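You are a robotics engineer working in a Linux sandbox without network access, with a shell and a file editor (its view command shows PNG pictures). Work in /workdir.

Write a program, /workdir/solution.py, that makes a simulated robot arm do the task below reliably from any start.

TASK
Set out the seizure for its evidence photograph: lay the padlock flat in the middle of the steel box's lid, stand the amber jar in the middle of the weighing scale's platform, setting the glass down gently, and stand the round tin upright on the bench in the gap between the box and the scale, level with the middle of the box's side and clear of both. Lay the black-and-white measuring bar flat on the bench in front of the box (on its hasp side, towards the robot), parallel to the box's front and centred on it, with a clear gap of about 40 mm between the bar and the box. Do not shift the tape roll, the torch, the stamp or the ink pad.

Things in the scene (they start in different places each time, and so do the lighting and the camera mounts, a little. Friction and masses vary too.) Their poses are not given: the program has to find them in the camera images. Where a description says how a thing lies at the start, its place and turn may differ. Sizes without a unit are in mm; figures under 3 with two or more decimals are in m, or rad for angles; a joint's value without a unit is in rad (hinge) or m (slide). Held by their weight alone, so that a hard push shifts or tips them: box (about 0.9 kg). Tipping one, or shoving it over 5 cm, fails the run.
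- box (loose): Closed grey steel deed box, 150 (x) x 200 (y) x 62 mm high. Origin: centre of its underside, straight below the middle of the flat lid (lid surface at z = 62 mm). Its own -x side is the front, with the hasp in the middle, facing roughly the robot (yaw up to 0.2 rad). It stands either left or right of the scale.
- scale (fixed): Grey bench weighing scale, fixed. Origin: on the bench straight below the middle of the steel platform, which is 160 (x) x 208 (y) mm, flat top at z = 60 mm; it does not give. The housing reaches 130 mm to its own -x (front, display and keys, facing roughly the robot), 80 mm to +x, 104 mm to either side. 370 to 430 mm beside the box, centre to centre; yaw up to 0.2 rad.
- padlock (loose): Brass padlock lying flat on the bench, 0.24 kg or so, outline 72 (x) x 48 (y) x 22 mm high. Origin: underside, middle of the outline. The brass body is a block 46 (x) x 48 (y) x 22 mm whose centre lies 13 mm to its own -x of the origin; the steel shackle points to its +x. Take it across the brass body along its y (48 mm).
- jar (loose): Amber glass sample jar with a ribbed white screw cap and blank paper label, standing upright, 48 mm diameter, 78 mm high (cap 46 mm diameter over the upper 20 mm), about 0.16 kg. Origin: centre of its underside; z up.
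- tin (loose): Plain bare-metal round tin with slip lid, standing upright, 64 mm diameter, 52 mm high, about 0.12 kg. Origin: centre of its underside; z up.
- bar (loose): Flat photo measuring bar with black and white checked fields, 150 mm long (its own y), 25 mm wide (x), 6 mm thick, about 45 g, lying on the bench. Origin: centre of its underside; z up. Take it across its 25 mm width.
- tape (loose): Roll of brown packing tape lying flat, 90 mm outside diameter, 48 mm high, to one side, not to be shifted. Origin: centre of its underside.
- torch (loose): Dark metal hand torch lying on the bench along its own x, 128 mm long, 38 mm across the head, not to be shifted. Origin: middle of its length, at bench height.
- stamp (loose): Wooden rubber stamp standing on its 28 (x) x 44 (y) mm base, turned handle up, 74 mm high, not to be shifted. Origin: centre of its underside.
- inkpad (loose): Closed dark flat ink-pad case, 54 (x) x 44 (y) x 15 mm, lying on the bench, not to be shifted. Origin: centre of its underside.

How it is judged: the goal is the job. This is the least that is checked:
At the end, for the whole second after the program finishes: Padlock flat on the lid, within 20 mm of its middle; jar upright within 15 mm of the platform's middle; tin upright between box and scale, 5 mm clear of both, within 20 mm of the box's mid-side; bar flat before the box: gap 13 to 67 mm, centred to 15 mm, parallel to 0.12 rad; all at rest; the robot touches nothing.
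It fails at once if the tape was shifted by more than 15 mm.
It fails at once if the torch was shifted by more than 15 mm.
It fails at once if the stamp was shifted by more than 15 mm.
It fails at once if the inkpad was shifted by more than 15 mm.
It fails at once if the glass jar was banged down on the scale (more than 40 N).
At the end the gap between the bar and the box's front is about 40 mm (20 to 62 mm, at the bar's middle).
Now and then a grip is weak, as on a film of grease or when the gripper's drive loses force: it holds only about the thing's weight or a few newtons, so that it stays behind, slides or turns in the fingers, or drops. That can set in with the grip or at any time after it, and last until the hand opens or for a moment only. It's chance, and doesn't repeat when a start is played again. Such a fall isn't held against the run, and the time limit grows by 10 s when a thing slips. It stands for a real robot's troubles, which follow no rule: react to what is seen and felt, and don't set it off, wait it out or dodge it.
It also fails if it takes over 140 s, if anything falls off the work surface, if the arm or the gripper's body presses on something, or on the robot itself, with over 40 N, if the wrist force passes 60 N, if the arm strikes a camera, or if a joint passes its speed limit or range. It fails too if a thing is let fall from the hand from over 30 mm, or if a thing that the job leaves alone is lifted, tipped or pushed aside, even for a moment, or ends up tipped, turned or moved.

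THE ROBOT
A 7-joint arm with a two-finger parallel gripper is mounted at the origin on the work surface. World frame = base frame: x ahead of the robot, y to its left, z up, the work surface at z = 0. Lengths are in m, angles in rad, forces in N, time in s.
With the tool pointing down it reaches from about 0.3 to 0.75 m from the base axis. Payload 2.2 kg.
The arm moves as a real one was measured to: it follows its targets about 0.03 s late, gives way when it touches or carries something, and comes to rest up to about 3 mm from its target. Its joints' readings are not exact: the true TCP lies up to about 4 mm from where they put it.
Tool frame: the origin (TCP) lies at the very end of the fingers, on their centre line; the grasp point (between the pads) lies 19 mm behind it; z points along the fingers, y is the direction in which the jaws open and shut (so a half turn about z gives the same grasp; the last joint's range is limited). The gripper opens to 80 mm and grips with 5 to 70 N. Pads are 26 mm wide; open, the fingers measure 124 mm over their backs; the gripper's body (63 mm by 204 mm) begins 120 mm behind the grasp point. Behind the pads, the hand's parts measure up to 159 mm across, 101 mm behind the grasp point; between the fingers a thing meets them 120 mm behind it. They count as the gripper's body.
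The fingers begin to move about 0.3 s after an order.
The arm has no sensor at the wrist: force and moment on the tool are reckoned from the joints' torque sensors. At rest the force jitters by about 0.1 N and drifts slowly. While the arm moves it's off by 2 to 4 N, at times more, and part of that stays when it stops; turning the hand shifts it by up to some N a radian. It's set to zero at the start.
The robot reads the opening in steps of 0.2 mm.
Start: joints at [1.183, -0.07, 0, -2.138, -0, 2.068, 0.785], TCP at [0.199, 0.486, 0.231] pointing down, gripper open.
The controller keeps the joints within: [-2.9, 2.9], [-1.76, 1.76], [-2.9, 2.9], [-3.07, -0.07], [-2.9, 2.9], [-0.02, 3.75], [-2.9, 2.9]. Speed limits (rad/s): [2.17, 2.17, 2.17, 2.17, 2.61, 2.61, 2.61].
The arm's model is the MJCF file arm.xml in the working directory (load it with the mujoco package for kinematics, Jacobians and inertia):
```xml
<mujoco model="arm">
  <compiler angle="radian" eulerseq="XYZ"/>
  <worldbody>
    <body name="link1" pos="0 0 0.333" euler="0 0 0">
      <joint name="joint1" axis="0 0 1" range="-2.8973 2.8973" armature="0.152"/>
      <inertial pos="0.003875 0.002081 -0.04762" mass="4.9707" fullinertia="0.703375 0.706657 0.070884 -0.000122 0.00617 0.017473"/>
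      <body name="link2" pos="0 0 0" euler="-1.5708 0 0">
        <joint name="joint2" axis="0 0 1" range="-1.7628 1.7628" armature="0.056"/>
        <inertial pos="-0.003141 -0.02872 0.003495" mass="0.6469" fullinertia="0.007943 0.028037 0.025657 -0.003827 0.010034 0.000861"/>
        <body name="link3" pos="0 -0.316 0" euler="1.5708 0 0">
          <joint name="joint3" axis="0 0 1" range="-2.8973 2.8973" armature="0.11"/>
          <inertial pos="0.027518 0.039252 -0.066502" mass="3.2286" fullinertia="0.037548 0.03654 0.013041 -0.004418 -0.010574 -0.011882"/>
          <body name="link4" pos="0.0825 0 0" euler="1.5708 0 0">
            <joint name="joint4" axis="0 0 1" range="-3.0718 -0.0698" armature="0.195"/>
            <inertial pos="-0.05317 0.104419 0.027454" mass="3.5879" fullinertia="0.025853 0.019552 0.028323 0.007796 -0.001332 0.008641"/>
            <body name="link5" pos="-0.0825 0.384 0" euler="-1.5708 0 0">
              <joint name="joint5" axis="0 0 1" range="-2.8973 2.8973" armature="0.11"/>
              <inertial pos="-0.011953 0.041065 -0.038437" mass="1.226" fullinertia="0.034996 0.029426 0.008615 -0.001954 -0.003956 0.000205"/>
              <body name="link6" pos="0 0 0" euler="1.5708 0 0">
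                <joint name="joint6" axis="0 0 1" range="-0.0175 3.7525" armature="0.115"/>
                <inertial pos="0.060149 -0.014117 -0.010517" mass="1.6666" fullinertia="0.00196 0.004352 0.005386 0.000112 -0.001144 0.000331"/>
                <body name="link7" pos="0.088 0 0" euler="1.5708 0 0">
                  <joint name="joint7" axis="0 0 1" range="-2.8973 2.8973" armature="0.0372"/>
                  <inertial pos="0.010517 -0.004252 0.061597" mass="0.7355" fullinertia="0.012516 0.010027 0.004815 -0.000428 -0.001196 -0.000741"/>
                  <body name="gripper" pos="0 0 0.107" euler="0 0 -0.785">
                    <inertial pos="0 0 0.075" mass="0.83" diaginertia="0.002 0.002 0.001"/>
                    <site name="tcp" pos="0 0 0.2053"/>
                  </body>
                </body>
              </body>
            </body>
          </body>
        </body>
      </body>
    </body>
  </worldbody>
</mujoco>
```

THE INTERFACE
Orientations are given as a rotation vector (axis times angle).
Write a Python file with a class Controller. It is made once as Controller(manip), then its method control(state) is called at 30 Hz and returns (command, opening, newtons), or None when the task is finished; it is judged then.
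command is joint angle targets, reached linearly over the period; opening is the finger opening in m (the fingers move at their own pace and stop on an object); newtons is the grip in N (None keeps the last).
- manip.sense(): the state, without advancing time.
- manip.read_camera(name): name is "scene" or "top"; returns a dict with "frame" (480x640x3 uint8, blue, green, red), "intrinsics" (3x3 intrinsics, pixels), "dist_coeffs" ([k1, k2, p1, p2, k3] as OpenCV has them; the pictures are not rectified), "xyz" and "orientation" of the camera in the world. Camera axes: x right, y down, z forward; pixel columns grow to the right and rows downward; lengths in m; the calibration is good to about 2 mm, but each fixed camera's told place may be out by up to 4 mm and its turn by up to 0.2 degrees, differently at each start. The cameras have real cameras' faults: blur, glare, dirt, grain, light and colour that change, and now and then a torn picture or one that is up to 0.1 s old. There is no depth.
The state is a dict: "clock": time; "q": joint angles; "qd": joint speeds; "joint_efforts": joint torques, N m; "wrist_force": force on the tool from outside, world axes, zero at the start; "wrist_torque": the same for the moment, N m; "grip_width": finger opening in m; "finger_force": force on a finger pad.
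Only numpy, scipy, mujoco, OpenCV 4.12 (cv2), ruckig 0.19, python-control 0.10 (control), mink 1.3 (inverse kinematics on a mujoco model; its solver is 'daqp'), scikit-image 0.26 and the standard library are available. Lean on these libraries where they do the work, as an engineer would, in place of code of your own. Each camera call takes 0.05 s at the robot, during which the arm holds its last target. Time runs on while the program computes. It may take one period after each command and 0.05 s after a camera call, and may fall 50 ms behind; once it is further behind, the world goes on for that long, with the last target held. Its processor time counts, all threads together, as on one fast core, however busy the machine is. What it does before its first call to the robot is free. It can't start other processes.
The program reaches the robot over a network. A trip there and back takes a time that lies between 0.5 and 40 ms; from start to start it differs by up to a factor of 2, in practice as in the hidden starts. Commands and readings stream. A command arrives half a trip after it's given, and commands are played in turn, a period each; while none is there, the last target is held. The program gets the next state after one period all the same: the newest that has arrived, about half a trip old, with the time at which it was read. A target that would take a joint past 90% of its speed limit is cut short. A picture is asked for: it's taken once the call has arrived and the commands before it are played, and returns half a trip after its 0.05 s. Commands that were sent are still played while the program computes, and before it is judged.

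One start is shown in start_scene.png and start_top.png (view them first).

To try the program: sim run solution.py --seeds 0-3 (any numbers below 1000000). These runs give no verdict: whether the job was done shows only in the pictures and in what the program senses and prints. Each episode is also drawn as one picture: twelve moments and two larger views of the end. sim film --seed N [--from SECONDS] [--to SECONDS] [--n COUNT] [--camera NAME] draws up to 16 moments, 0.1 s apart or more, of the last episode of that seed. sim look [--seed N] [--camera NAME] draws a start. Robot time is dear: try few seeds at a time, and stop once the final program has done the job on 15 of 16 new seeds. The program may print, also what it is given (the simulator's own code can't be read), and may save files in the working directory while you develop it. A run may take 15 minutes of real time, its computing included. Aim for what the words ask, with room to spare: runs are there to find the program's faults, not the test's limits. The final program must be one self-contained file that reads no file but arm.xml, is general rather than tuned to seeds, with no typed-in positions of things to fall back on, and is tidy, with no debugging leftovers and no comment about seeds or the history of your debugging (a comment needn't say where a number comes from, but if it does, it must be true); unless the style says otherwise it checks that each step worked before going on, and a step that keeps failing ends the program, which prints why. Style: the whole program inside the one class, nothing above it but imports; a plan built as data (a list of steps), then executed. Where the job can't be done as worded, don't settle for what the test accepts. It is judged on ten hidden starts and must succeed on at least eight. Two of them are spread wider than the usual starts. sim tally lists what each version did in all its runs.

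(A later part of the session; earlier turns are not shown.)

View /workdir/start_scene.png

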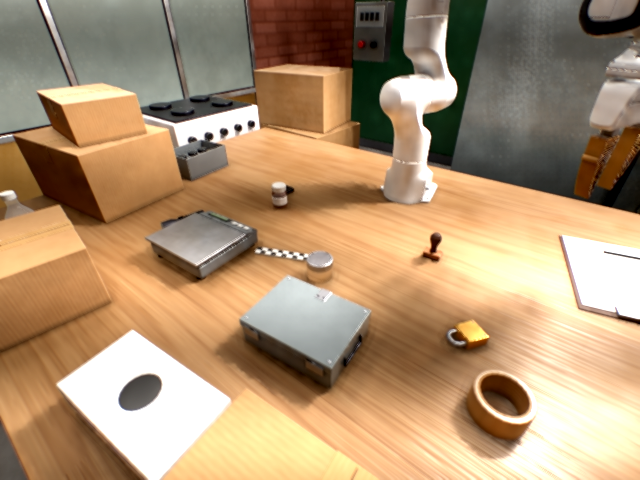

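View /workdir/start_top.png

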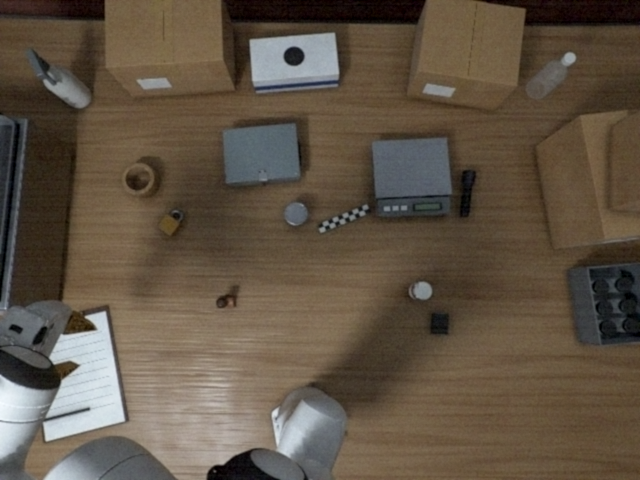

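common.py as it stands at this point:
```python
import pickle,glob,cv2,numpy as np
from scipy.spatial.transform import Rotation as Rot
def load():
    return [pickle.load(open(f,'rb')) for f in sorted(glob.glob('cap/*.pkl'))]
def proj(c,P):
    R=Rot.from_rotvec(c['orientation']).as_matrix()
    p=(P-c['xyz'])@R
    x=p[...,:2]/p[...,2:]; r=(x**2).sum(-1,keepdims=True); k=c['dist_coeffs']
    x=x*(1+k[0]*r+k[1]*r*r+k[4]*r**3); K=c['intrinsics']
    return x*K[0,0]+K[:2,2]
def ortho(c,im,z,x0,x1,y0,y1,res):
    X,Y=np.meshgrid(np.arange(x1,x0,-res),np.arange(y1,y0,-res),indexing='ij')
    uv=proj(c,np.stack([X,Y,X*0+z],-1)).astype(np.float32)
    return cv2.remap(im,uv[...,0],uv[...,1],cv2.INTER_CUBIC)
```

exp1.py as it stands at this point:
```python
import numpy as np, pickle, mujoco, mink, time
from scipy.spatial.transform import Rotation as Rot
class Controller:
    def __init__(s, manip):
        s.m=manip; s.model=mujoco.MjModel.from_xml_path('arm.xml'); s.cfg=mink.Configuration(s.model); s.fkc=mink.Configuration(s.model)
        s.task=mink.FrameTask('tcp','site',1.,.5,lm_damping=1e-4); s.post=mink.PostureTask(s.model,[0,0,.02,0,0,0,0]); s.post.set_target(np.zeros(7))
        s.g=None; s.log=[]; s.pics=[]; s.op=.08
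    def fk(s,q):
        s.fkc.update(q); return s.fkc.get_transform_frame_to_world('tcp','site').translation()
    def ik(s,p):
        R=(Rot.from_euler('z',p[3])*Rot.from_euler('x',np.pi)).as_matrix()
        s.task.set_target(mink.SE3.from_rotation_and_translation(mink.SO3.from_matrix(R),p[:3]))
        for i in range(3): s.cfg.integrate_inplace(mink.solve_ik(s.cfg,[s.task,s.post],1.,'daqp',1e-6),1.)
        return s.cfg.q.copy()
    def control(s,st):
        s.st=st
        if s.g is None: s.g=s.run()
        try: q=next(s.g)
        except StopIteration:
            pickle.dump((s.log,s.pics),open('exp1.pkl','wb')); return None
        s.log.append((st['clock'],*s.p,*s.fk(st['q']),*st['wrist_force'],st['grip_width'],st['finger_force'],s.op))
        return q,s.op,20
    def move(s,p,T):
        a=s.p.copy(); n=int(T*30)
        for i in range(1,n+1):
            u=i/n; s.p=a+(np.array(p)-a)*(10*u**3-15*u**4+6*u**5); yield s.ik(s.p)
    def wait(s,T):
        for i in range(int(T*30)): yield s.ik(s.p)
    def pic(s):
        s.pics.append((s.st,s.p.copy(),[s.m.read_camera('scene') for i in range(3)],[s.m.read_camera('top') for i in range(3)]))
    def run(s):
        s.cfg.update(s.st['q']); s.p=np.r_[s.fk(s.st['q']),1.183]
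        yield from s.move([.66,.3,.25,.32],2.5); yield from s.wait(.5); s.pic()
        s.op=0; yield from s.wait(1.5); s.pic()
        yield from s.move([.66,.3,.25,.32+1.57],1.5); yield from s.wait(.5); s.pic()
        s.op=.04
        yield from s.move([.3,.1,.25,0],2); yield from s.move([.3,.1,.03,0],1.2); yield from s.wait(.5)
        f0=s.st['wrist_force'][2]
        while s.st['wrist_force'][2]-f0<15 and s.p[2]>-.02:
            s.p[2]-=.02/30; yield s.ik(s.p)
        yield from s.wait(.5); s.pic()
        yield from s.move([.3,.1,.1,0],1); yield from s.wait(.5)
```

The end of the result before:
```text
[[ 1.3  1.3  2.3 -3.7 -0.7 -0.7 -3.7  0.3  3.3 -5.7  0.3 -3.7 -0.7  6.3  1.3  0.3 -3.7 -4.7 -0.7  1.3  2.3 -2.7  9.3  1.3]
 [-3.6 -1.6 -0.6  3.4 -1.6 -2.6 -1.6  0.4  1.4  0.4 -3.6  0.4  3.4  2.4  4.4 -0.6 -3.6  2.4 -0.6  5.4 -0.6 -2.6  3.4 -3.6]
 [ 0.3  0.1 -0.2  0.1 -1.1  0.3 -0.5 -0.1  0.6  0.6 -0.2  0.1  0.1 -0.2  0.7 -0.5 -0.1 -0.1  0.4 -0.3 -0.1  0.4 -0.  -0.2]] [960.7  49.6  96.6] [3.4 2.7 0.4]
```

```bash
cd /workdir; cat > vis.py <<'E'
import cv2
import numpy as np
from scipy.optimize import minimize
from scipy.spatial.transform import Rotation


class Controller:
    # ------------------------------------------------------------------ models

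    @staticmethod
    def block(x0, x1, y0, y1, z0, z1=None):
        """Corners in m of a block given in mm; of a flat rectangle if it has one height."""
        levels = (z0,) if z1 is None else (z0, z1)
        return np.array([(x, y, z) for z in levels for x in (x0, x1) for y in (y0, y1)]) / 1000

    @staticmethod
    def drum(radius, z0, z1=None, x=0):
        """Rim points in m of an upright cylinder given in mm; of a disc if it has one height."""
        levels = (z0,) if z1 is None else (z0, z1)
        turn = np.linspace(0, 2 * np.pi, 32, endpoint=False)
        return np.array([(x + radius * np.cos(a), radius * np.sin(a), z)
                         for z in levels for a in turn]) / 1000

    def build_models(self):
        block, drum = self.block, self.drum
        full, half, ahead = np.arange(-180, 180, 10), np.arange(-90, 90, 10), np.arange(-24, 25, 3)
        LIGHT, GREY, GREEN = 0, 1, 2
        keys = [block(-112, -100, y - 8, y + 8, 50) for y in (77, 54, 30)]
        display = block(-113, -99, -68, 0, 50)
        platform, lid = block(-80, 80, -104, 104, 60), block(-75, 75, -100, 100, 62)
        fields = [(block(12.5 * i - 12.5, 12.5 * i, 15 * j - 75, 15 * j - 60, 6), (-1) ** (i + j))
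                  for i in range(2) for j in range(10)]
        brass = block(-36, 10, -24, 24, 22)
        torch = [block(25, 64, -19, 19, 19), block(-64, 25, -13, 13, 19)]
        knob = drum(13, 62)
        return {
            'scale': dict(level=.058, yaws=ahead, faces=[platform, display] + keys, bodies=[],
                          tones=[(block(-130, 80, -104, 104, 60), GREY, 1), (display, GREEN, .3)]
                          + [(key, LIGHT, .1) for key in keys],
                          solids=[(-25, 105, 104, 0, 60)]),
            'box': dict(level=.062, yaws=ahead, faces=[lid], bodies=[block(-75, 75, -100, 100, 0, 62)],
                        tones=[(lid, GREY, 1)], solids=[(0, 75, 100, 0, 62)]),
            'bar': dict(level=.006, yaws=np.arange(-90, 90, 5), faces=[f for f, _ in fields], bodies=[],
                        tones=[(f, LIGHT, s * .1) for f, s in fields], solids=[(0, 12.5, 75, 0, 6)]),
            'tin': dict(level=.052, yaws=[0], faces=[drum(32, 52)], bodies=[drum(32, 0, 52)],
                        tones=[(drum(32, 52), GREY, 1)], solids=[(0, 0, 0, 32, 52)]),
            'jar': dict(level=.078, yaws=[0], faces=[drum(23, 78)], bodies=[drum(23, 58, 78), drum(24, 0, 78)],
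                        tones=[(drum(23, 78), GREY, .4), (drum(23, 78), LIGHT, .6)], solids=[(0, 0, 0, 24, 78)]),
            'padlock': dict(level=.020, yaws=full, faces=[brass, drum(18, 13, x=18), drum(10, 13, x=18)],
                            bodies=[block(-36, 10, -24, 24, 0, 22)],
                            tones=[(brass, GREY, -.6), (brass, GREEN, .3), (brass, LIGHT, .2), (block(14, 36, -18, 18, 13), GREY, .4)],
                            solids=[(-13, 23, 24, 0, 22), (18, 0, 0, 18, 16)]),
            'torch': dict(level=.019, yaws=full, faces=torch, bodies=[],
                          tones=[(p, LIGHT, -.4) for p in torch] + [(p, GREY, .15) for p in torch], solids=[(0, 64, 19, 0, 38)]),
            'inkpad': dict(level=.015, yaws=half, faces=[block(-27, 27, -22, 22, 15)], bodies=[],
                           tones=[(block(-27, 27, -22, 22, 15), LIGHT, -.5), (block(-27, 27, -22, 22, 15), GREY, .5)],
                           solids=[(0, 27, 22, 0, 15)]),
            'tape': dict(level=.048, yaws=[0], faces=[drum(45, 48), drum(33, 48)], bodies=[drum(45, 0, 48)],
                         tones=[(drum(33, 48), LIGHT, -.3), (drum(45, 48), GREY, -.3)], solids=[(0, 0, 0, 45, 48)]),
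            'stamp': dict(level=.062, yaws=[0], faces=[knob], bodies=[],
                          tones=[(knob, LIGHT, -.5), (knob, GREEN, -.5)], solids=[(0, 0, 0, 26, 16), (0, 0, 0, 14, 74)]),
        }
E
echo
```

```bash
cd /workdir; cat >> vis.py <<'E'

    # ------------------------------------------------------------------ vision

    AREA = (.14, .86, -.68, .68)
    CELL = .003

    @staticmethod
    def place(points, pose):
        """Points of a thing's own frame in the world, for a pose (x, y, z, yaw)."""
        c, s = np.cos(pose[3]), np.sin(pose[3])
        return points @ np.array([[c, s, 0], [-s, c, 0], [0, 0, 1]]) + pose[:3]

    @staticmethod
    def project(view, points):
        p = (points - view['xyz']) @ view['axes']
        p = p[..., :2] / p[..., 2:]
        r2 = (p * p).sum(-1, keepdims=True)
        k1, k2, _, _, k3 = view['dist_coeffs']
        K = view['intrinsics']
        return (p * (1 + r2 * (k1 + r2 * (k2 + r2 * k3))) * K.diagonal()[:2] + K[:2, 2]).astype(np.float32)

    @staticmethod
    def tensor(image):
        gx, gy = cv2.Sobel(image, -1, 1, 0, scale=1 / 8), cv2.Sobel(image, -1, 0, 1, scale=1 / 8)
        add = np.ones((1, 3), np.float32)
        return cv2.merge([cv2.transform(g, add) for g in (gx * gx, gx * gy, gy * gy)])

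    def develop(self, shots):
        view = dict(shots[0], axes=Rotation.from_rotvec(shots[0]['orientation']).as_matrix())
        frames = np.sort([shot['frame'] for shot in shots], axis=0)
        image = frames[1:-1].mean(0, dtype=np.float32)
        mix = np.array([[1 / 3, 1 / 3, 1 / 3], [1.2, 0, -1.2], [-.9, 3, -2.1]], np.float32)
        view['colour'] = cv2.transform(np.log(image + 12), mix)
        view['edges'] = self.tensor(image / cv2.GaussianBlur(image.mean(2) + 20, (0, 0), 6)[..., None])
        view['image'] = image
        return view

    def plan_view(self, view, level, area):
        xs, ys = np.arange(area[0], area[1], self.CELL), np.arange(area[2], area[3], self.CELL)
        X, Y = np.meshgrid(xs, ys)
        pixels = self.project(view, np.dstack([X, Y, np.full_like(X, level)]))
        colour = cv2.remap(view['colour'], pixels, None, cv2.INTER_LINEAR, borderMode=cv2.BORDER_REPLICATE)
        xx, xy, yy = cv2.split(self.tensor(colour))
        norm = xx + yy + .06 ** 2
        bench = np.median(colour[::4, ::4], (0, 1))
        tones = np.tanh((colour - bench) / np.float32([.6, .5, .4]))
        return [(xx - yy) / norm, 2 * xy / norm, *cv2.split(tones)]

    def template(self, model, yaw):
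        pose = np.array([0, 0, 0, yaw])
        flat = lambda part: self.place(part, pose)[:, :2] / self.CELL
        everything = np.vstack([flat(p) for p in model['faces'] + [t[0] for t in model['tones']]])
        half = np.ceil(np.abs(everything).max(0)).astype(int) + 5
        size = tuple(2 * half[::-1] + 1)

        def mask(points):
            drawn = np.zeros(size, np.uint8)
            cv2.fillConvexPoly(drawn, cv2.convexHull(np.int32(np.round((points + half) * 16))), 255, cv2.LINE_AA, 4)
            return drawn.astype(np.float32) / 255

        layers = np.zeros((5, *size), np.float32)
        for face in model['faces']:
            points, along = self.outline(face, flat(face))
            at = np.round(flat(points) + half).astype(int)
            angle = 2 * (np.arctan2(along[:, 1], along[:, 0]) + yaw + np.pi / 2)
            np.add.at(layers[0], (at[:, 1], at[:, 0]), np.cos(angle))
            np.add.at(layers[1], (at[:, 1], at[:, 0]), np.sin(angle))
        layers[:2] /= np.hypot(*layers[:2]).sum()
        whole = mask(everything)
        ring = cv2.dilate(whole, np.ones((9, 9))) - cv2.dilate(whole, np.ones((3, 3)))
        for part, channel, weight in model['tones']:
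            inside = mask(flat(part))
            layers[2 + channel] += weight * (inside / inside.sum() - ring / ring.sum())
        return layers, half

    @staticmethod
    def outline(part, seen):
        corners = part[cv2.convexHull(np.float32(seen), returnPoints=False)[:, 0]]
        sides = np.roll(corners, -1, 0) - corners
        lengths = np.linalg.norm(sides, axis=1)
        ends = np.cumsum(lengths)
        run = np.arange(.001, ends[-1], .002)
        i = np.searchsorted(ends, run)
        along = sides[i] / lengths[i, None]
        return corners[i] + along * (run - ends[i] + lengths[i])[:, None], along

    def candidates(self, name, view, area, floor, count):
        model = self.models[name]
        maps = self.plan_view(view, floor + model['level'], area)
        best = np.full(maps[0].shape, -1, np.float32)
        turn = np.zeros_like(best)
        for yaw, layers in self.templates[name]:
            score = sum(cv2.filter2D(m, -1, layer, borderType=cv2.BORDER_REPLICATE) for m, layer in zip(maps, layers) if layer.any())
            turn[score > best] = yaw
            best = np.maximum(best, score)
        rows, cols = np.nonzero(best == cv2.dilate(best, np.ones((9, 9))))
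        order = np.argsort(-best[rows, cols])[:count]
        return [(float(best[r, c]), np.array([area[0] + c * self.CELL, area[2] + r * self.CELL, floor, turn[r, c]]))
                for r, c in zip(rows[order], cols[order])]

    def contour(self, name, view, pose):
        model = self.models[name]
        pieces = [self.outline(p, self.project(view, self.place(p, pose))) for p in model['faces'] + model['bodies']]
        points, along = map(np.vstack, zip(*pieces))
        return np.stack([points, points + .001 * along])

    def edge_score(self, view, contour, pose):
        pixels, ahead = self.project(view, self.place(contour, pose))
        tx, ty = (ahead - pixels).T
        xx, xy, yy = cv2.remap(view['edges'], pixels[None], None, cv2.INTER_LINEAR)[0].T
        across = np.maximum(xx * ty * ty - 2 * xy * tx * ty + yy * tx * tx, 0) / (tx * tx + ty * ty + 1e-12)
        total = np.sqrt(xx + yy)
        return float(np.mean((2 * across - xx - yy) / (total + 1e-6) / (total + .25)))

    @staticmethod
    def climb(score, steps):
        n = len(steps)
        found = minimize(lambda u: -score(u * steps), np.zeros(n), method='Nelder-Mead',
                         options=dict(initial_simplex=np.vstack([np.zeros(n), np.eye(n)]), xatol=.05, fatol=1, maxfev=90))
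        return -found.fun, found.x * steps

    def refine(self, name, view, pose):
        contour = self.contour(name, view, pose)
        free = [0, 1, 3] if len(self.models[name]['yaws']) > 1 else [0, 1]
        axes = np.eye(4)[free]
        reach = np.abs(contour[0, :, :2]).max()
        score, step = self.climb(lambda d: self.edge_score(view, contour, pose + d @ axes), np.array([.002, .002, .002 / reach])[:len(free)])
        return score, pose + step @ axes

    def clearance(self, points, name, pose):
        """Distance of each point from a thing, negative inside it."""
        local = self.place(points - pose[:3], [0, 0, 0, -pose[3]])
        gaps = []
        for x, hx, hy, radius, top in np.array(self.models[name]['solids']) / 1000:
            dx, dy = np.abs(local[..., 0] - x) - hx, np.abs(local[..., 1]) - hy
            side = np.hypot(np.maximum(dx, 0), np.maximum(dy, 0)) + np.minimum(np.maximum(dx, dy), 0) - radius
            above = local[..., 2] - top
            gaps.append(np.hypot(np.maximum(side, 0), np.maximum(above, 0)) + np.minimum(np.maximum(side, above), 0))
        return np.min(gaps, axis=0)

    def setup(self):
        self.models = self.build_models()
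        self.templates = {n: [(y, self.template(m, y)[0]) for y in np.radians(m['yaws'])] for n, m in self.models.items()}

    def survey(self, top, scene):
        poses, info = {}, {}
        for name in self.models:
            ranked = []
            for coarse, pose in self.candidates(name, top, self.AREA, 0, 40):
                if any(self.clearance(pose[:3], n, p) < .008 for n, p in poses.items()):
                    continue
                fine, pose = self.refine(name, top, pose)
                second = self.edge_score(scene, self.contour(name, scene, pose), pose)
                ranked.append((coarse + fine + second, coarse, fine, second, pose))
                if len(ranked) == 3:
                    break
            ranked.sort(key=lambda r: -r[0])
            poses[name] = ranked[0][-1]
            info[name] = ranked
            if name == 'bar':
                fits = [(self.contour(n, scene, p), p) for n, p in poses.items()]
                score = lambda d: sum(self.edge_score(dict(scene, xyz=scene['xyz'] + d), c, p) for c, p in fits)
                start = max((np.array([x, y, 0]) for x in np.arange(-.012, .0121, .004) for y in np.arange(-.012, .0121, .004)), key=score)
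                _, d = self.climb(lambda d: score(start + d), np.full(3, .003))
                scene['xyz'] = scene['xyz'] + start + d
                info['shift'] = start + d
        return poses, info
E
cat > tv.py <<'E'
from common import *
import time,sys,vis
cv2.setNumThreads(1)
c=vis.Controller(); t=time.time(); c.setup(); print(time.time()-t)
D=load(); ims=[]; PP=[]
for i,d in enumerate(D):
    t=time.time()
    top,sc=c.develop(d['top'][:5]),c.develop(d['scene'][:5])
    P,I=c.survey(top,sc); PP.append(P)
    print('%2d %.1fs'%(i,time.time()-t),' '.join('%s %.2f/%.2f'%(n[:4],I[n][0][0],I[n][1][0] if len(I[n])>1 else 0) for n in P),np.round(I['shift']*1000))
    im=cv2.resize(top['image'].astype(np.uint8),None,fx=2,fy=2,interpolation=cv2.INTER_CUBIC)
    for k,(n,p) in enumerate(P.items()):
        for u in c.project(top,c.place(c.contour(n,top,p)[0][::2],p)): im[int(u[1]*2+1),int(u[0]*2+1)]=(0,0,255)
        u=c.project(top,p[:3]); cv2.putText(im,n,(int(u[0]*2+20),int(u[1]*2+35)),0,.45,(0,255,0))
    ims.append(im[230:720,220:1080])
for g in range(0,len(ims),8): cv2.imwrite('pics/d%d.png'%(g//8),np.vstack([np.hstack(ims[g+k:g+k+2]) for k in (0,2,4,6)]))
pickle.dump(PP,open('poses.pkl','wb'))
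E
OMP_NUM_THREADS=1 python tv.py
```

View /workdir/pics/d1.png

```text
0.15792465209960938
 0 5.0s scal 2.00/1.48 box 2.05/0.69 bar 1.43/1.41 tin 2.24/1.82 jar 2.69/1.15 padl 1.86/1.30 torc 1.42/0.90 inkp 1.95/1.03 tape 1.69/0.58 stam 1.22/1.14 [-1. -4. -0.]
 1 5.4s scal 2.86/1.80 box 2.07/0.69 bar 1.40/1.36 tin 1.97/1.72 jar 2.69/1.01 padl 1.84/1.36 torc 1.61/0.88 inkp 1.64/0.97 tape 1.51/0.44 stam 1.76/0.86 [0. 2. 0.]
 2 5.3s scal 2.84/1.73 box 2.23/1.12 bar 1.40/1.35 tin 2.42/1.52 jar 2.78/1.08 padl 1.86/1.16 torc 1.53/1.04 inkp 1.83/0.97 tape 1.50/0.68 stam 1.78/1.33 [ 5.  0. -0.]
 3 5.4s scal 2.66/1.66 box 2.03/0.71 bar 1.22/1.18 tin 2.31/1.54 jar 2.45/1.13 padl 1.61/1.13 torc 1.51/1.12 inkp 1.61/0.80 tape 1.61/0.49 stam 1.56/0.89 [-8.  2.  1.]
 4 5.5s scal 2.54/1.48 box 2.21/1.13 bar 1.51/1.46 tin 2.42/1.67 jar 2.83/1.12 padl 1.78/1.10 torc 1.21/0.96 inkp 1.93/0.91 tape 1.54/0.58 stam 1.65/1.61 [-0. -3. -1.]
 5 5.3s scal 2.51/1.62 box 2.13/1.20 bar 1.37/1.31 tin 1.59/1.24 jar 2.46/0.80 padl 1.58/1.11 torc 1.71/0.86 inkp 1.54/1.00 tape 1.67/0.46 stam 1.60/0.87 [-3.  2. -3.]
 6 5.3s scal 2.79/1.71 box 2.12/0.60 bar 1.30/1.26 tin 2.29/1.62 jar 2.69/1.12 padl 1.66/1.23 torc 1.80/0.94 inkp 1.92/0.98 tape 1.50/0.58 stam 1.36/1.23 [-2. -2. -5.]
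 7 5.4s scal 2.86/1.77 box 2.06/0.63 bar 1.50/1.48 tin 2.41/1.66 jar 2.61/0.99 padl 1.78/1.15 torc 1.75/0.77 inkp 1.67/0.83 tape 1.63/0.51 stam 1.22/1.00 [-2.  1. -2.]
 8 5.4s scal 2.49/1.57 box 2.11/1.08 bar 0.94/0.90 tin 2.09/1.33 jar 2.42/0.78 padl 1.67/0.99 torc 1.40/0.82 inkp 1.57/1.02 tape 1.58/0.51 stam 1.71/1.27 [ 5.  2. -1.]
 9 5.5s scal 2.15/1.45 box 1.83/0.56 bar 0.89/0.88 tin 1.96/1.56 jar 2.06/0.76 padl 1.60/0.60 torc 1.43/0.92 inkp 1.09/0.78 tape 1.38/0.30 stam 1.07/0.63 [-7.  3. -0.]
10 5.5s scal 2.77/1.90 box 2.19/0.59 bar 1.36/1.34 tin 2.23/1.86 jar 2.99/1.11 padl 1.82/0.97 torc 1.62/1.40 inkp 1.68/1.10 tape 1.73/0.57 stam 1.37/1.26 [-4. -0.  1.]
11 5.5s scal 2.86/1.79 box 2.14/0.67 bar 1.47/1.46 tin 2.21/1.63 jar 2.67/1.03 padl 1.81/1.28 torc 1.70/1.09 inkp 1.70/1.01 tape 1.60/0.61 stam 1.76/1.13 [-2. -0.  2.]
12 6.1s scal 2.81/1.55 box 2.14/1.10 bar 1.11/1.07 tin 2.36/1.56 jar 2.42/1.04 padl 1.63/1.06 torc 1.54/0.94 inkp 1.87/0.93 tape 1.42/0.61 stam 1.64/1.19 [-4.  2.  0.]
13 6.1s scal 2.61/1.57 box 2.07/1.19 bar 1.23/1.22 tin 2.35/1.37 jar 2.34/1.07 padl 1.69/1.07 torc 1.43/1.12 inkp 1.74/0.93 tape 1.52/0.45 stam 1.46/1.22 [ 7.  2. -1.]
14 5.5s scal 2.57/1.27 box 1.98/1.21 bar 1.23/1.16 tin 2.39/1.39 jar 2.59/1.20 padl 1.87/1.37 torc 1.60/1.29 inkp 1.93/1.23 tape 1.76/0.63 stam 1.27/1.20 [2. 3. 5.]
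15 5.4s scal 2.23/1.64 box 2.16/0.66 bar 1.53/1.51 tin 2.36/1.62 jar 2.65/1.09 padl 1.75/1.33 torc 1.51/1.31 inkp 2.06/1.18 tape 1.66/0.64 stam 1.86/1.02 [ 3. -1.  6.]
16 6.0s scal 2.72/1.46 box 1.96/1.11 bar 1.21/1.17 tin 2.46/1.49 jar 2.66/1.40 padl 1.81/1.25 torc 1.63/1.03 inkp 1.52/1.00 tape 1.48/0.57 stam 1.50/1.14 [-7. -5.  5.]
17 5.9s scal 2.75/1.77 box 2.10/1.10 bar 1.27/1.25 tin 2.07/1.36 jar 2.48/0.95 padl 1.73/1.25 torc 1.82/1.00 inkp 1.49/0.95 tape 1.42/0.59 stam 1.28/1.10 [-5.  1.  1.]
18 5.2s scal 2.52/1.59 box 1.99/0.59 bar 1.14/1.08 tin 2.30/1.56 jar 2.29/1.00 padl 1.86/1.25 torc 1.67/1.10 inkp 2.06/0.91 tape 1.61/0.55 stam 1.29/1.07 [-2. -2.  2.]
19 5.3s scal 2.65/1.63 box 2.23/1.33 bar 1.27/1.03 tin 2.21/1.23 jar 2.36/0.99 padl 1.62/1.13 torc 1.83/1.14 inkp 1.41/1.41 tape 1.53/0.57 stam 1.61/1.17 [ 1.  1. -1.]
20 6.8s scal 2.86/1.88 box 2.03/0.60 bar 1.08/1.01 tin 2.52/1.57 jar 2.66/1.04 padl 1.88/1.11 torc 1.65/1.19 inkp 1.59/0.88 tape 1.69/0.54 stam 1.62/1.32 [ 4. -0.  3.]
21 6.3s scal 2.70/1.74 box 2.28/0.74 bar 1.50/1.39 tin 2.52/1.85 jar 2.75/1.27 padl 1.94/1.40 torc 1.45/1.19 inkp 1.86/0.93 tape 1.61/0.65 stam 1.45/1.43 [ 0. -3.  1.]
22 6.7s scal 2.61/1.36 box 1.93/0.62 bar 1.39/1.35 tin 2.54/1.39 jar 2.70/1.07 padl 1.84/1.30 torc 1.29/1.17 inkp 1.60/1.05 tape 1.62/0.57 stam 1.85/1.41 [9. 7. 4.]
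23 6.8s scal 1.50/1.25 box 2.09/0.78 bar 1.49/1.40 tin 1.89/1.34 jar 2.44/1.23 padl 1.87/1.05 torc 1.30/0.93 inkp 1.82/1.02 tape 1.66/0.68 stam 1.54/1.20 [ 3. -2.  2.]
```

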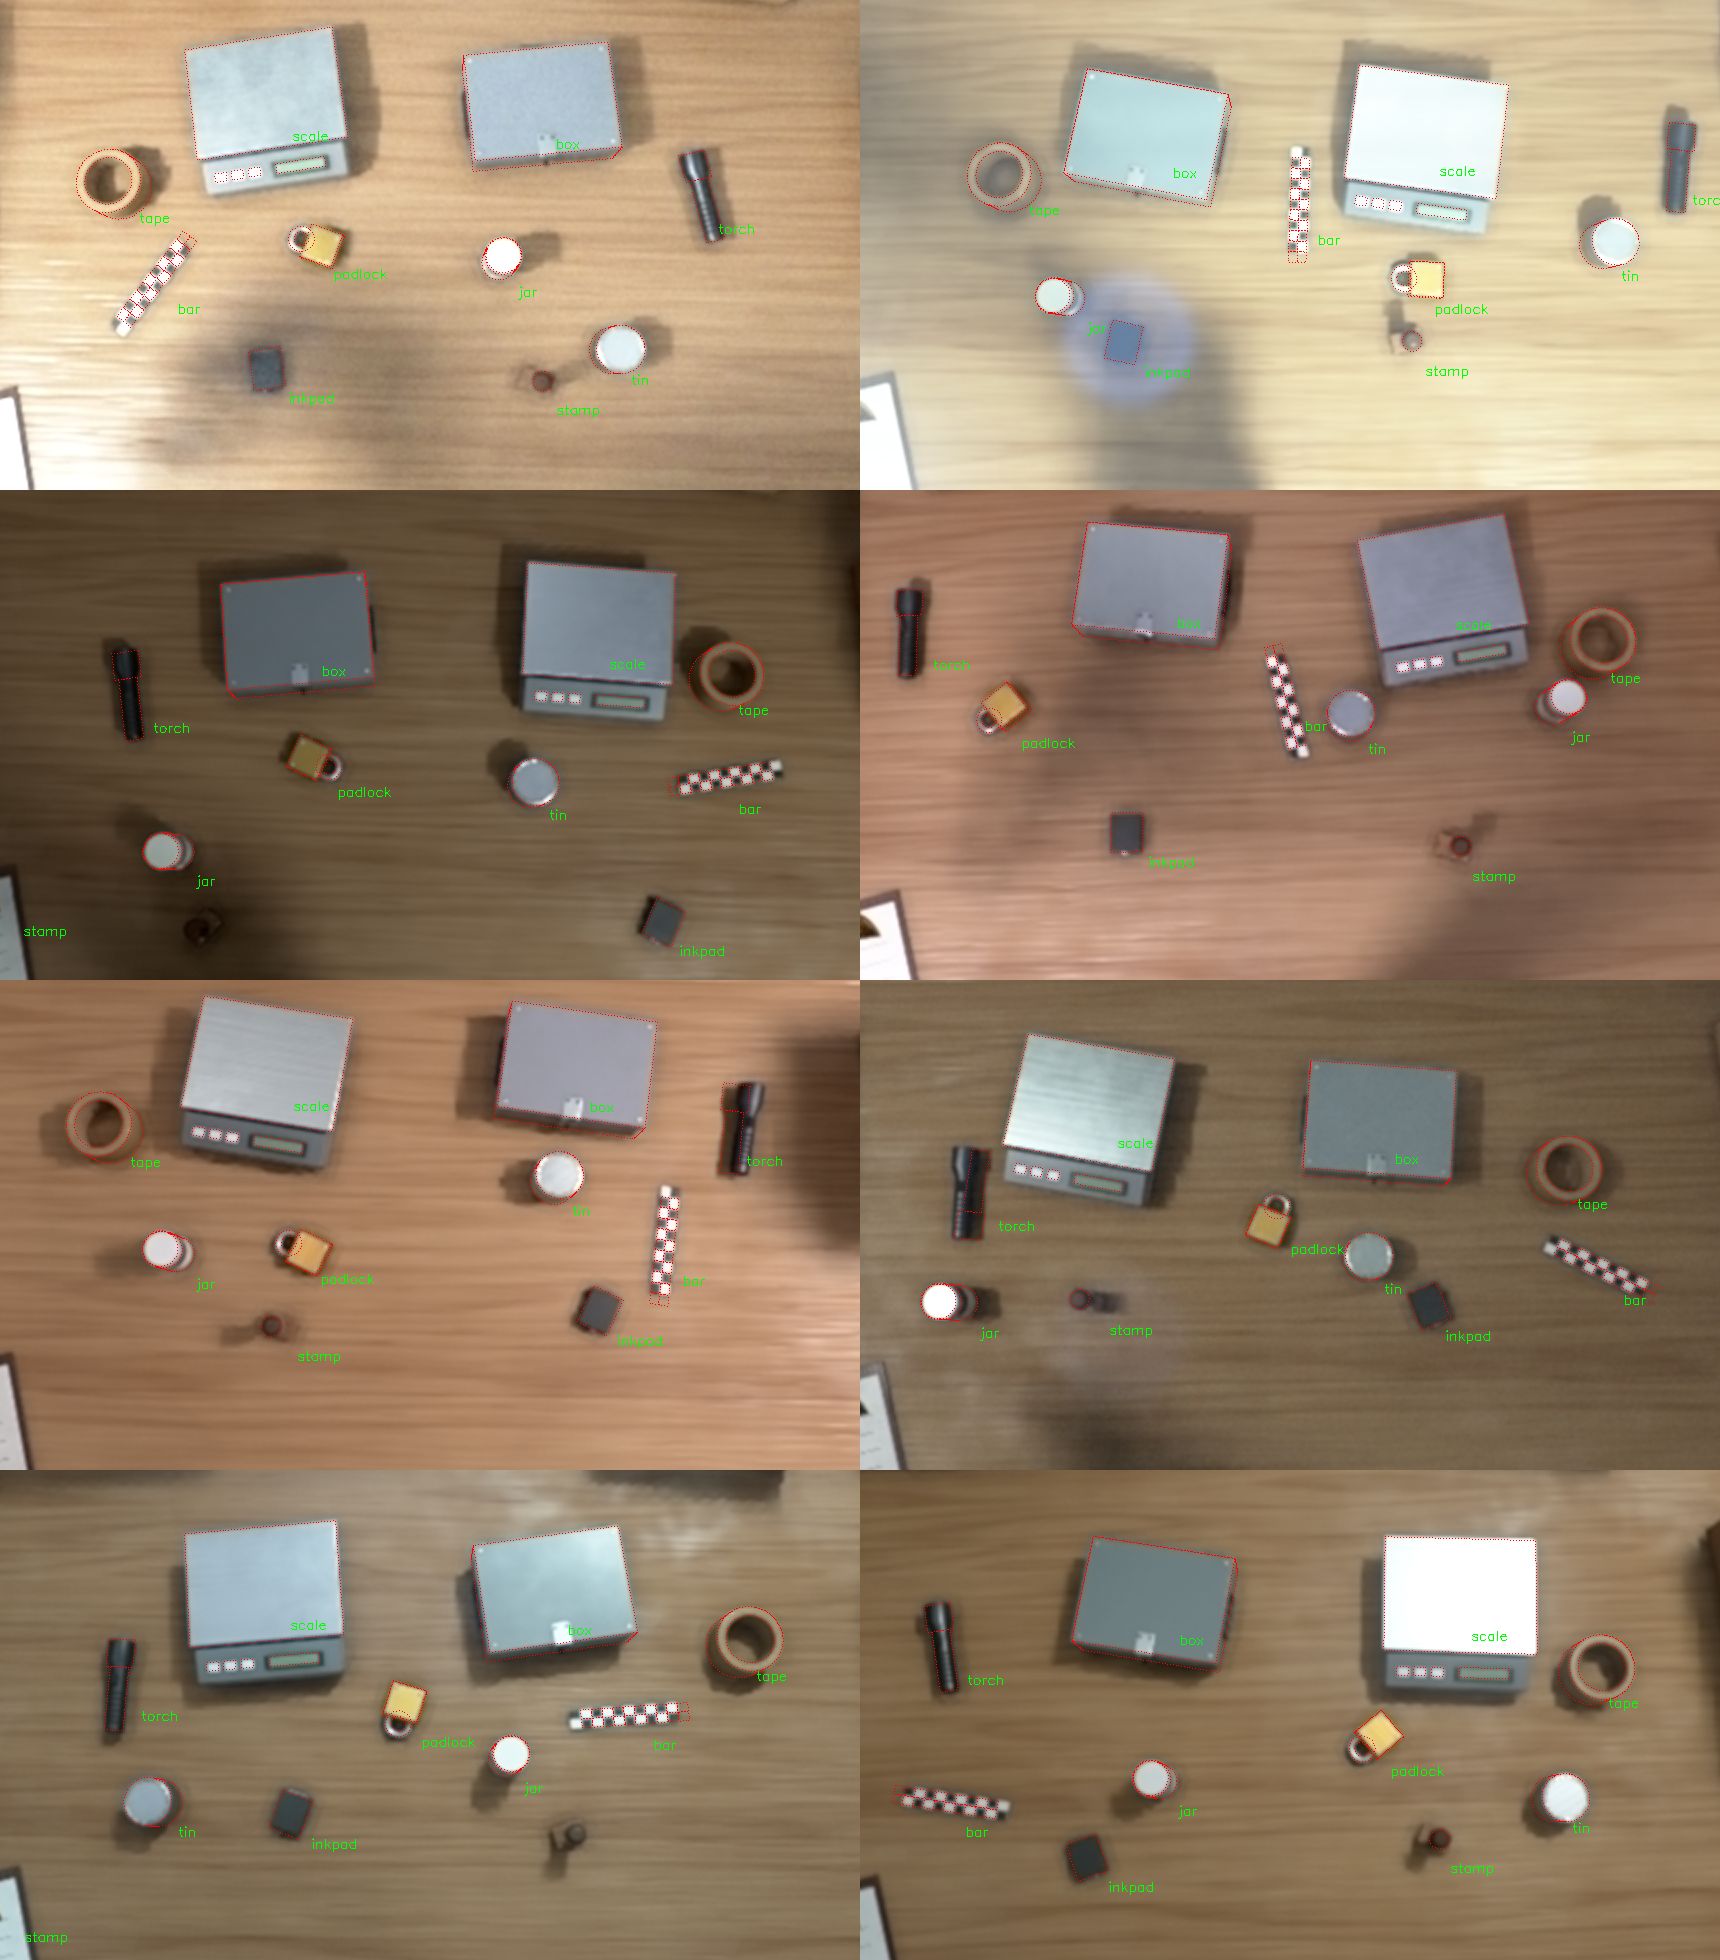

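```bash
cd /workdir; sed -i 's/(-1) \*\* (i + j))/-(-1) ** (i + j))/' vis.py; OMP_NUM_THREADS=1 python -m cProfile -s tottime tv.py | grep -A16 tottime; python - <<'E'
from common import *
import vis
c=vis.Controller(); c.setup(); D=load(); PP=pickle.load(open('poses.pkl','rb'))
V=[c.develop(d['top']) for d in D]
out=[]
for n,z,w in [('scale',.052,.15),('box',.062,.125),('bar',.006,.1),('padlock',.018,.05),('tape',.048,.0625),('torch',.019,.075),('jar',.078,.05),('tin',.052,.05)]:
    g=(np.arange(500)-249.5)/250*w; X,Y=np.meshgrid(g,-g); P=np.dstack([X,Y,X*0+z])
    a=np.median([cv2.remap(v['image']/np.median(v['image'])*100,c.project(v,c.place(P,p[n])),None,cv2.INTER_CUBIC) for v,p in zip(V,PP)],0)
    a=np.clip(a,0,255).astype(np.uint8)
    for t in np.arange(-w//.01*.01,w,.01):
        u=int(round(t/w*250+250)); L=16 if abs(round(t*100))%5==0 else 6; cv2.line(a,(u,0),(u,L),(0,255,0)); cv2.line(a,(0,u),(L,u),(0,255,0))
    for f in c.models[n]['faces']:
        for q in c.outline(f,f[:,:2])[0]: a[int(250-q[1]/w*250),int(250+q[0]/w*250)]=(0,0,255)
    out.append(a)
cv2.imwrite('pics/o.png',np.vstack([np.hstack(out[:4]),np.hstack(out[4:])]))
np.set_printoptions(precision=3,suppress=True)
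for n in PP[0]:
    A=np.array([p[n] for p in PP]); r=np.hypot(A[:,0],A[:,1]); print(n,A.min(0),A.max(0),r.min(),r.max())
E
```

View /workdir/pics/o.png

```text
   ncalls  tottime  percall  cumtime  percall filename:lineno(function)
    15720  117.907    0.008  117.907    0.008 {filter2D}
    47164    3.265    0.000    4.541    0.000 vis.py:75(project)
   155373    2.070    0.000    2.070    0.000 {method 'reduce' of 'numpy.ufunc' objects}
       48    1.516    0.032    1.516    0.032 {method 'sort' of 'numpy.ndarray' objects}
      240    1.486    0.006  125.177    0.522 vis.py:149(candidates)
     6486    1.406    0.000  121.440    0.019 {built-in method builtins.sum}
    38572    1.238    0.000    5.435    0.000 vis.py:169(edge_score)
    38812    0.754    0.000    0.754    0.000 {remap}
    56345    0.713    0.000    0.822    0.000 vis.py:69(place)
      240    0.471    0.002    3.438    0.014 vis.py:100(plan_view)
      744    0.395    0.001    5.834    0.008 _optimize.py:700(_minimize_neldermead)
        3    0.351    0.117    0.351    0.117 {imwrite}
    38908    0.343    0.000    0.926    0.000 _methods.py:117(_mean)
       24    0.282    0.012    0.282    0.012 {built-in method _pickle.load}
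     8897    0.280    0.000    0.806    0.000 vis.py:138(outline)
      288    0.260    0.001    0.670    0.002 vis.py:84(tensor)
scale [ 0.573 -0.284  0.    -0.197] [0.691 0.323 0.    0.205] 0.6019381291015822 0.7224791090206493
box [ 0.574 -0.293  0.    -0.195] [0.693 0.272 0.    0.178] 0.5864715611078135 0.7164469412157723
bar [ 0.304 -0.457  0.    -1.614] [0.535 0.441 0.    1.479] 0.42003977089562305 0.6693368376657262
tin [ 0.298 -0.456  0.     0.   ] [0.526 0.46  0.    0.   ] 0.4266255452380526 0.6413079345528993
jar [ 0.279 -0.376  0.     0.   ] [0.546 0.447 0.    0.   ] 0.4180537360544829 0.628683735651224
padlock [ 0.379 -0.363  0.    -2.633] [0.548 0.47  0.    2.95 ] 0.42193812285552473 0.6633274173795535
torch [ 0.512 -0.563  0.    -3.282] [0.644 0.543 0.    3.017] 0.6533971507518083 0.8423850406201213
inkpad [ 0.22  -0.355  0.    -1.535] [0.364 0.256 0.    0.355] 0.2891061919002859 0.436053410871427
tape [ 0.515 -0.475  0.     0.   ] [0.608 0.558 0.    0.   ] 0.6679331069604878 0.8138868920204507
stamp [ 0.206 -0.242  0.     0.   ] [0.372 0.57  0.    0.   ] 0.2801915591669728 0.6122433591522316
```

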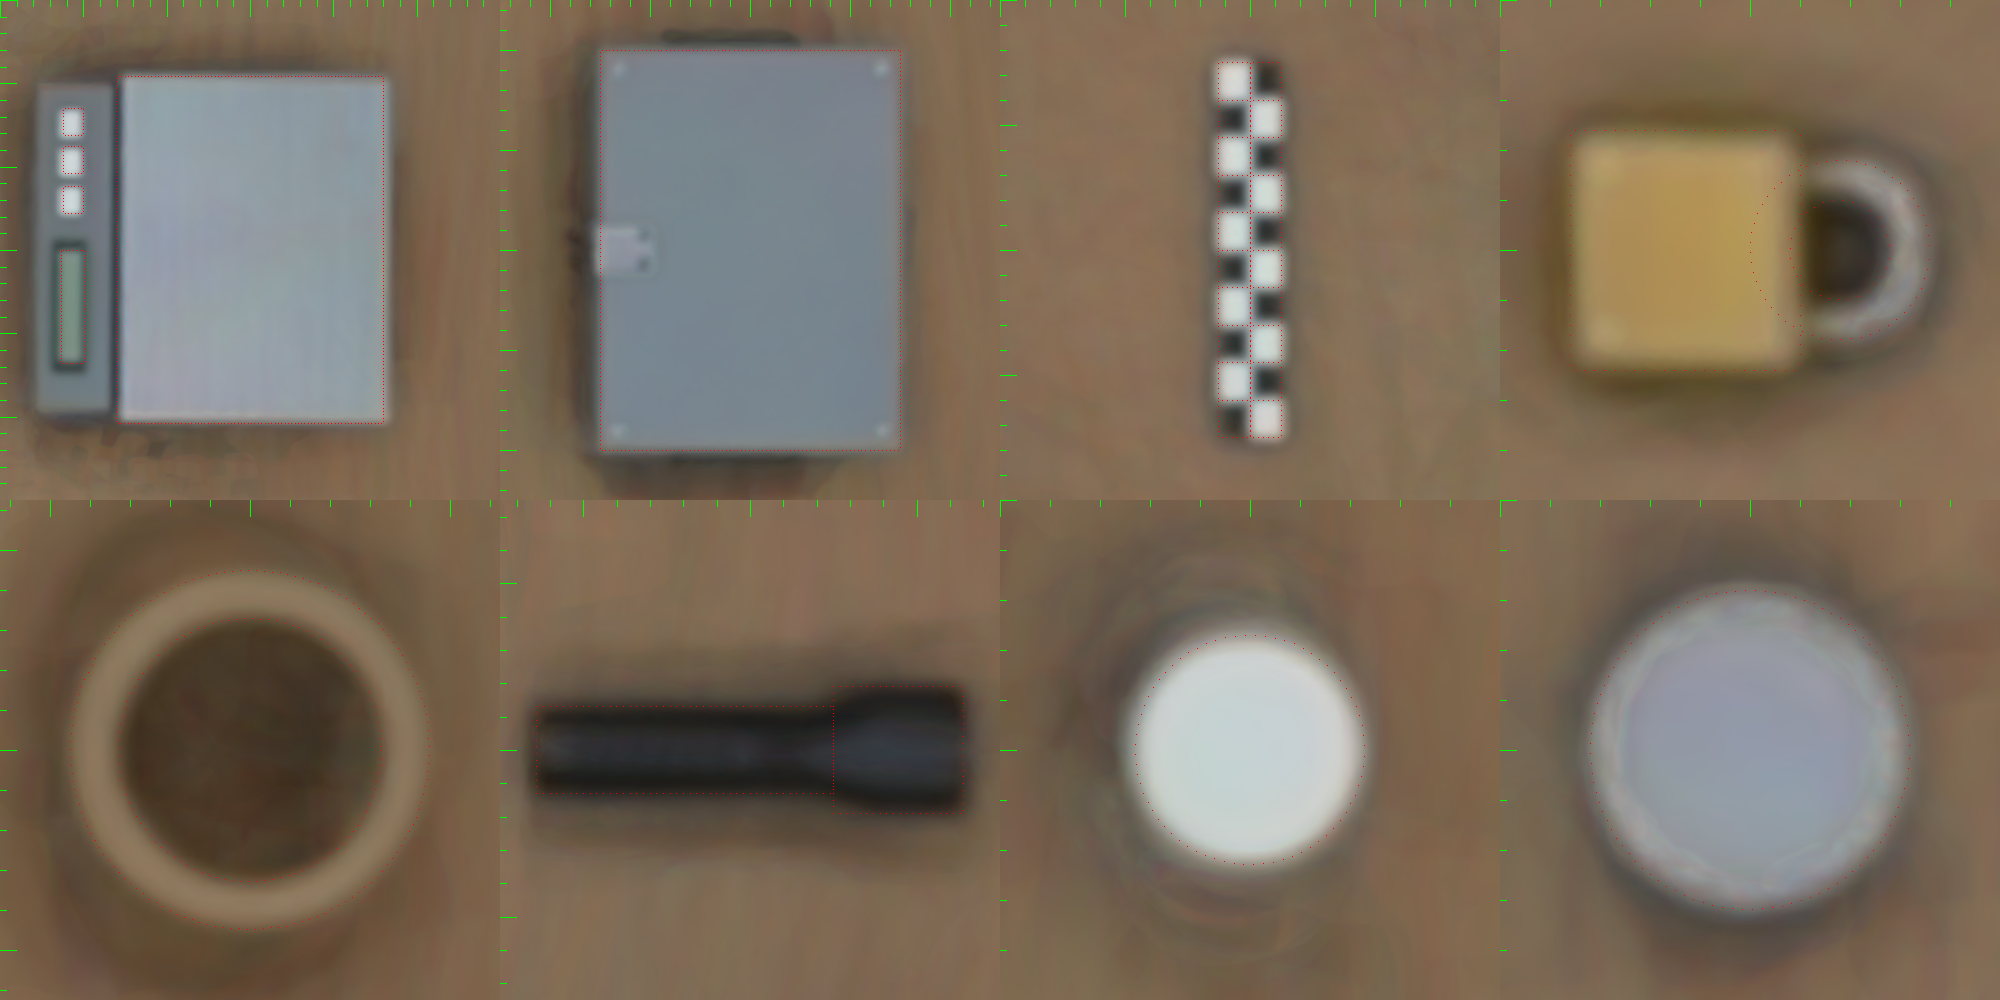

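```bash
cd /workdir; python - <<'E'
import pickle
P=pickle.load(open('poses.pkl','rb'))[3]; p=P['scale']; print(P)
s=open('exp1.py').read()
s=s[:s.index("        yield from s.move([.66,.3,.25,.32],2.5)")]+f'''
        c=np.array({list(map(float,p))}); ey=np.array([-np.sin(c[3]),np.cos(c[3]),0,0]); s.op=.02
        for k,depth in enumerate((.004,.012,.025,.038,.052)):
            a=c-ey*(.104+.01+.042); a[2]=.06-depth
            if k==0: yield from s.move(a+[0,0,.12,0],2.5)
            yield from s.move(a,1); yield from s.wait(.3)
            f0=s.st['wrist_force'].copy()
            for i in range(100):
                s.p=s.p+ey*.015/30; yield s.ik(s.p)
                if -(s.st['wrist_force']-f0)@ey[:3]>7 or s.st['finger_force']>4: break
            yield from s.wait(.2)
            t=s.fk(s.st['q']); print(depth,'z',t[2],'thick',-(t-c[:3])@ey[:3]-.104-s.st['grip_width']/2,s.st['wrist_force']-f0,s.st['finger_force'])
            yield from s.move(a,.7)
'''
open('exp2.py','w').write(s)
E
sim run exp2.py --seeds 1
```

```text
{'scale': array([ 0.66703883,  0.14369365,  0.        , -0.02959385]), 'box': array([ 0.65903806, -0.2693024 ,  0.        ,  0.17791709]), 'bar': array([0.33850956, 0.282921  , 0.        , 0.86145273]), 'tin': array([0.45251485, 0.09041617, 0.        , 0.        ]), 'jar': array([ 0.27877814, -0.31153117,  0.        ,  0.        ]), 'padlock': array([ 0.5130956 , -0.09808731,  0.        , -1.61705995]), 'torch': array([ 0.58827583, -0.46630275,  0.        , -0.10600177]), 'inkpad': array([ 0.36394402, -0.22925108,  0.        , -0.19881115]), 'tape': array([0.57942886, 0.44251964, 0.        , 0.        ]), 'stamp': array([0.24767151, 0.13101959, 0.        , 0.        ])}
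seed 1: ran (24.73 s)
  peaks (forces smoothed over 0.04 s; joint_speed as a share of its limit): {'wrist_N': 8.07, 'joint_speed': 0.48}
  printed:
    0.004 z 0.055519947727415836 thick 0.007364211494521322 [-1.9224301  -6.9905814   1.25658534] 2.48853393830359
    0.012 z 0.047716433057598984 thick 0.01127422051053098 [ 4.08407168e-03 -7.95657877e+00 -8.81605679e-01] 3.2705121114850044
    0.025 z 0.034784708993319535 thick 0.01802499617477138 [-1.34445197 -7.28617231 -0.30186831] 2.9735299525782466
    0.038 z 0.02175414900246081 thick 0.02431807853839682 [ 0.71125359 -7.76843408 -0.80138935] 2.2002661018632352
    0.052 z 0.007741141145758523 thick 0.02953700056670927 [-1.17249403 -6.67023585  1.49969381] 3.8559366217668867
seed 1 drawn, picture: /workdir/pics/film_26_1.png
1 run
```

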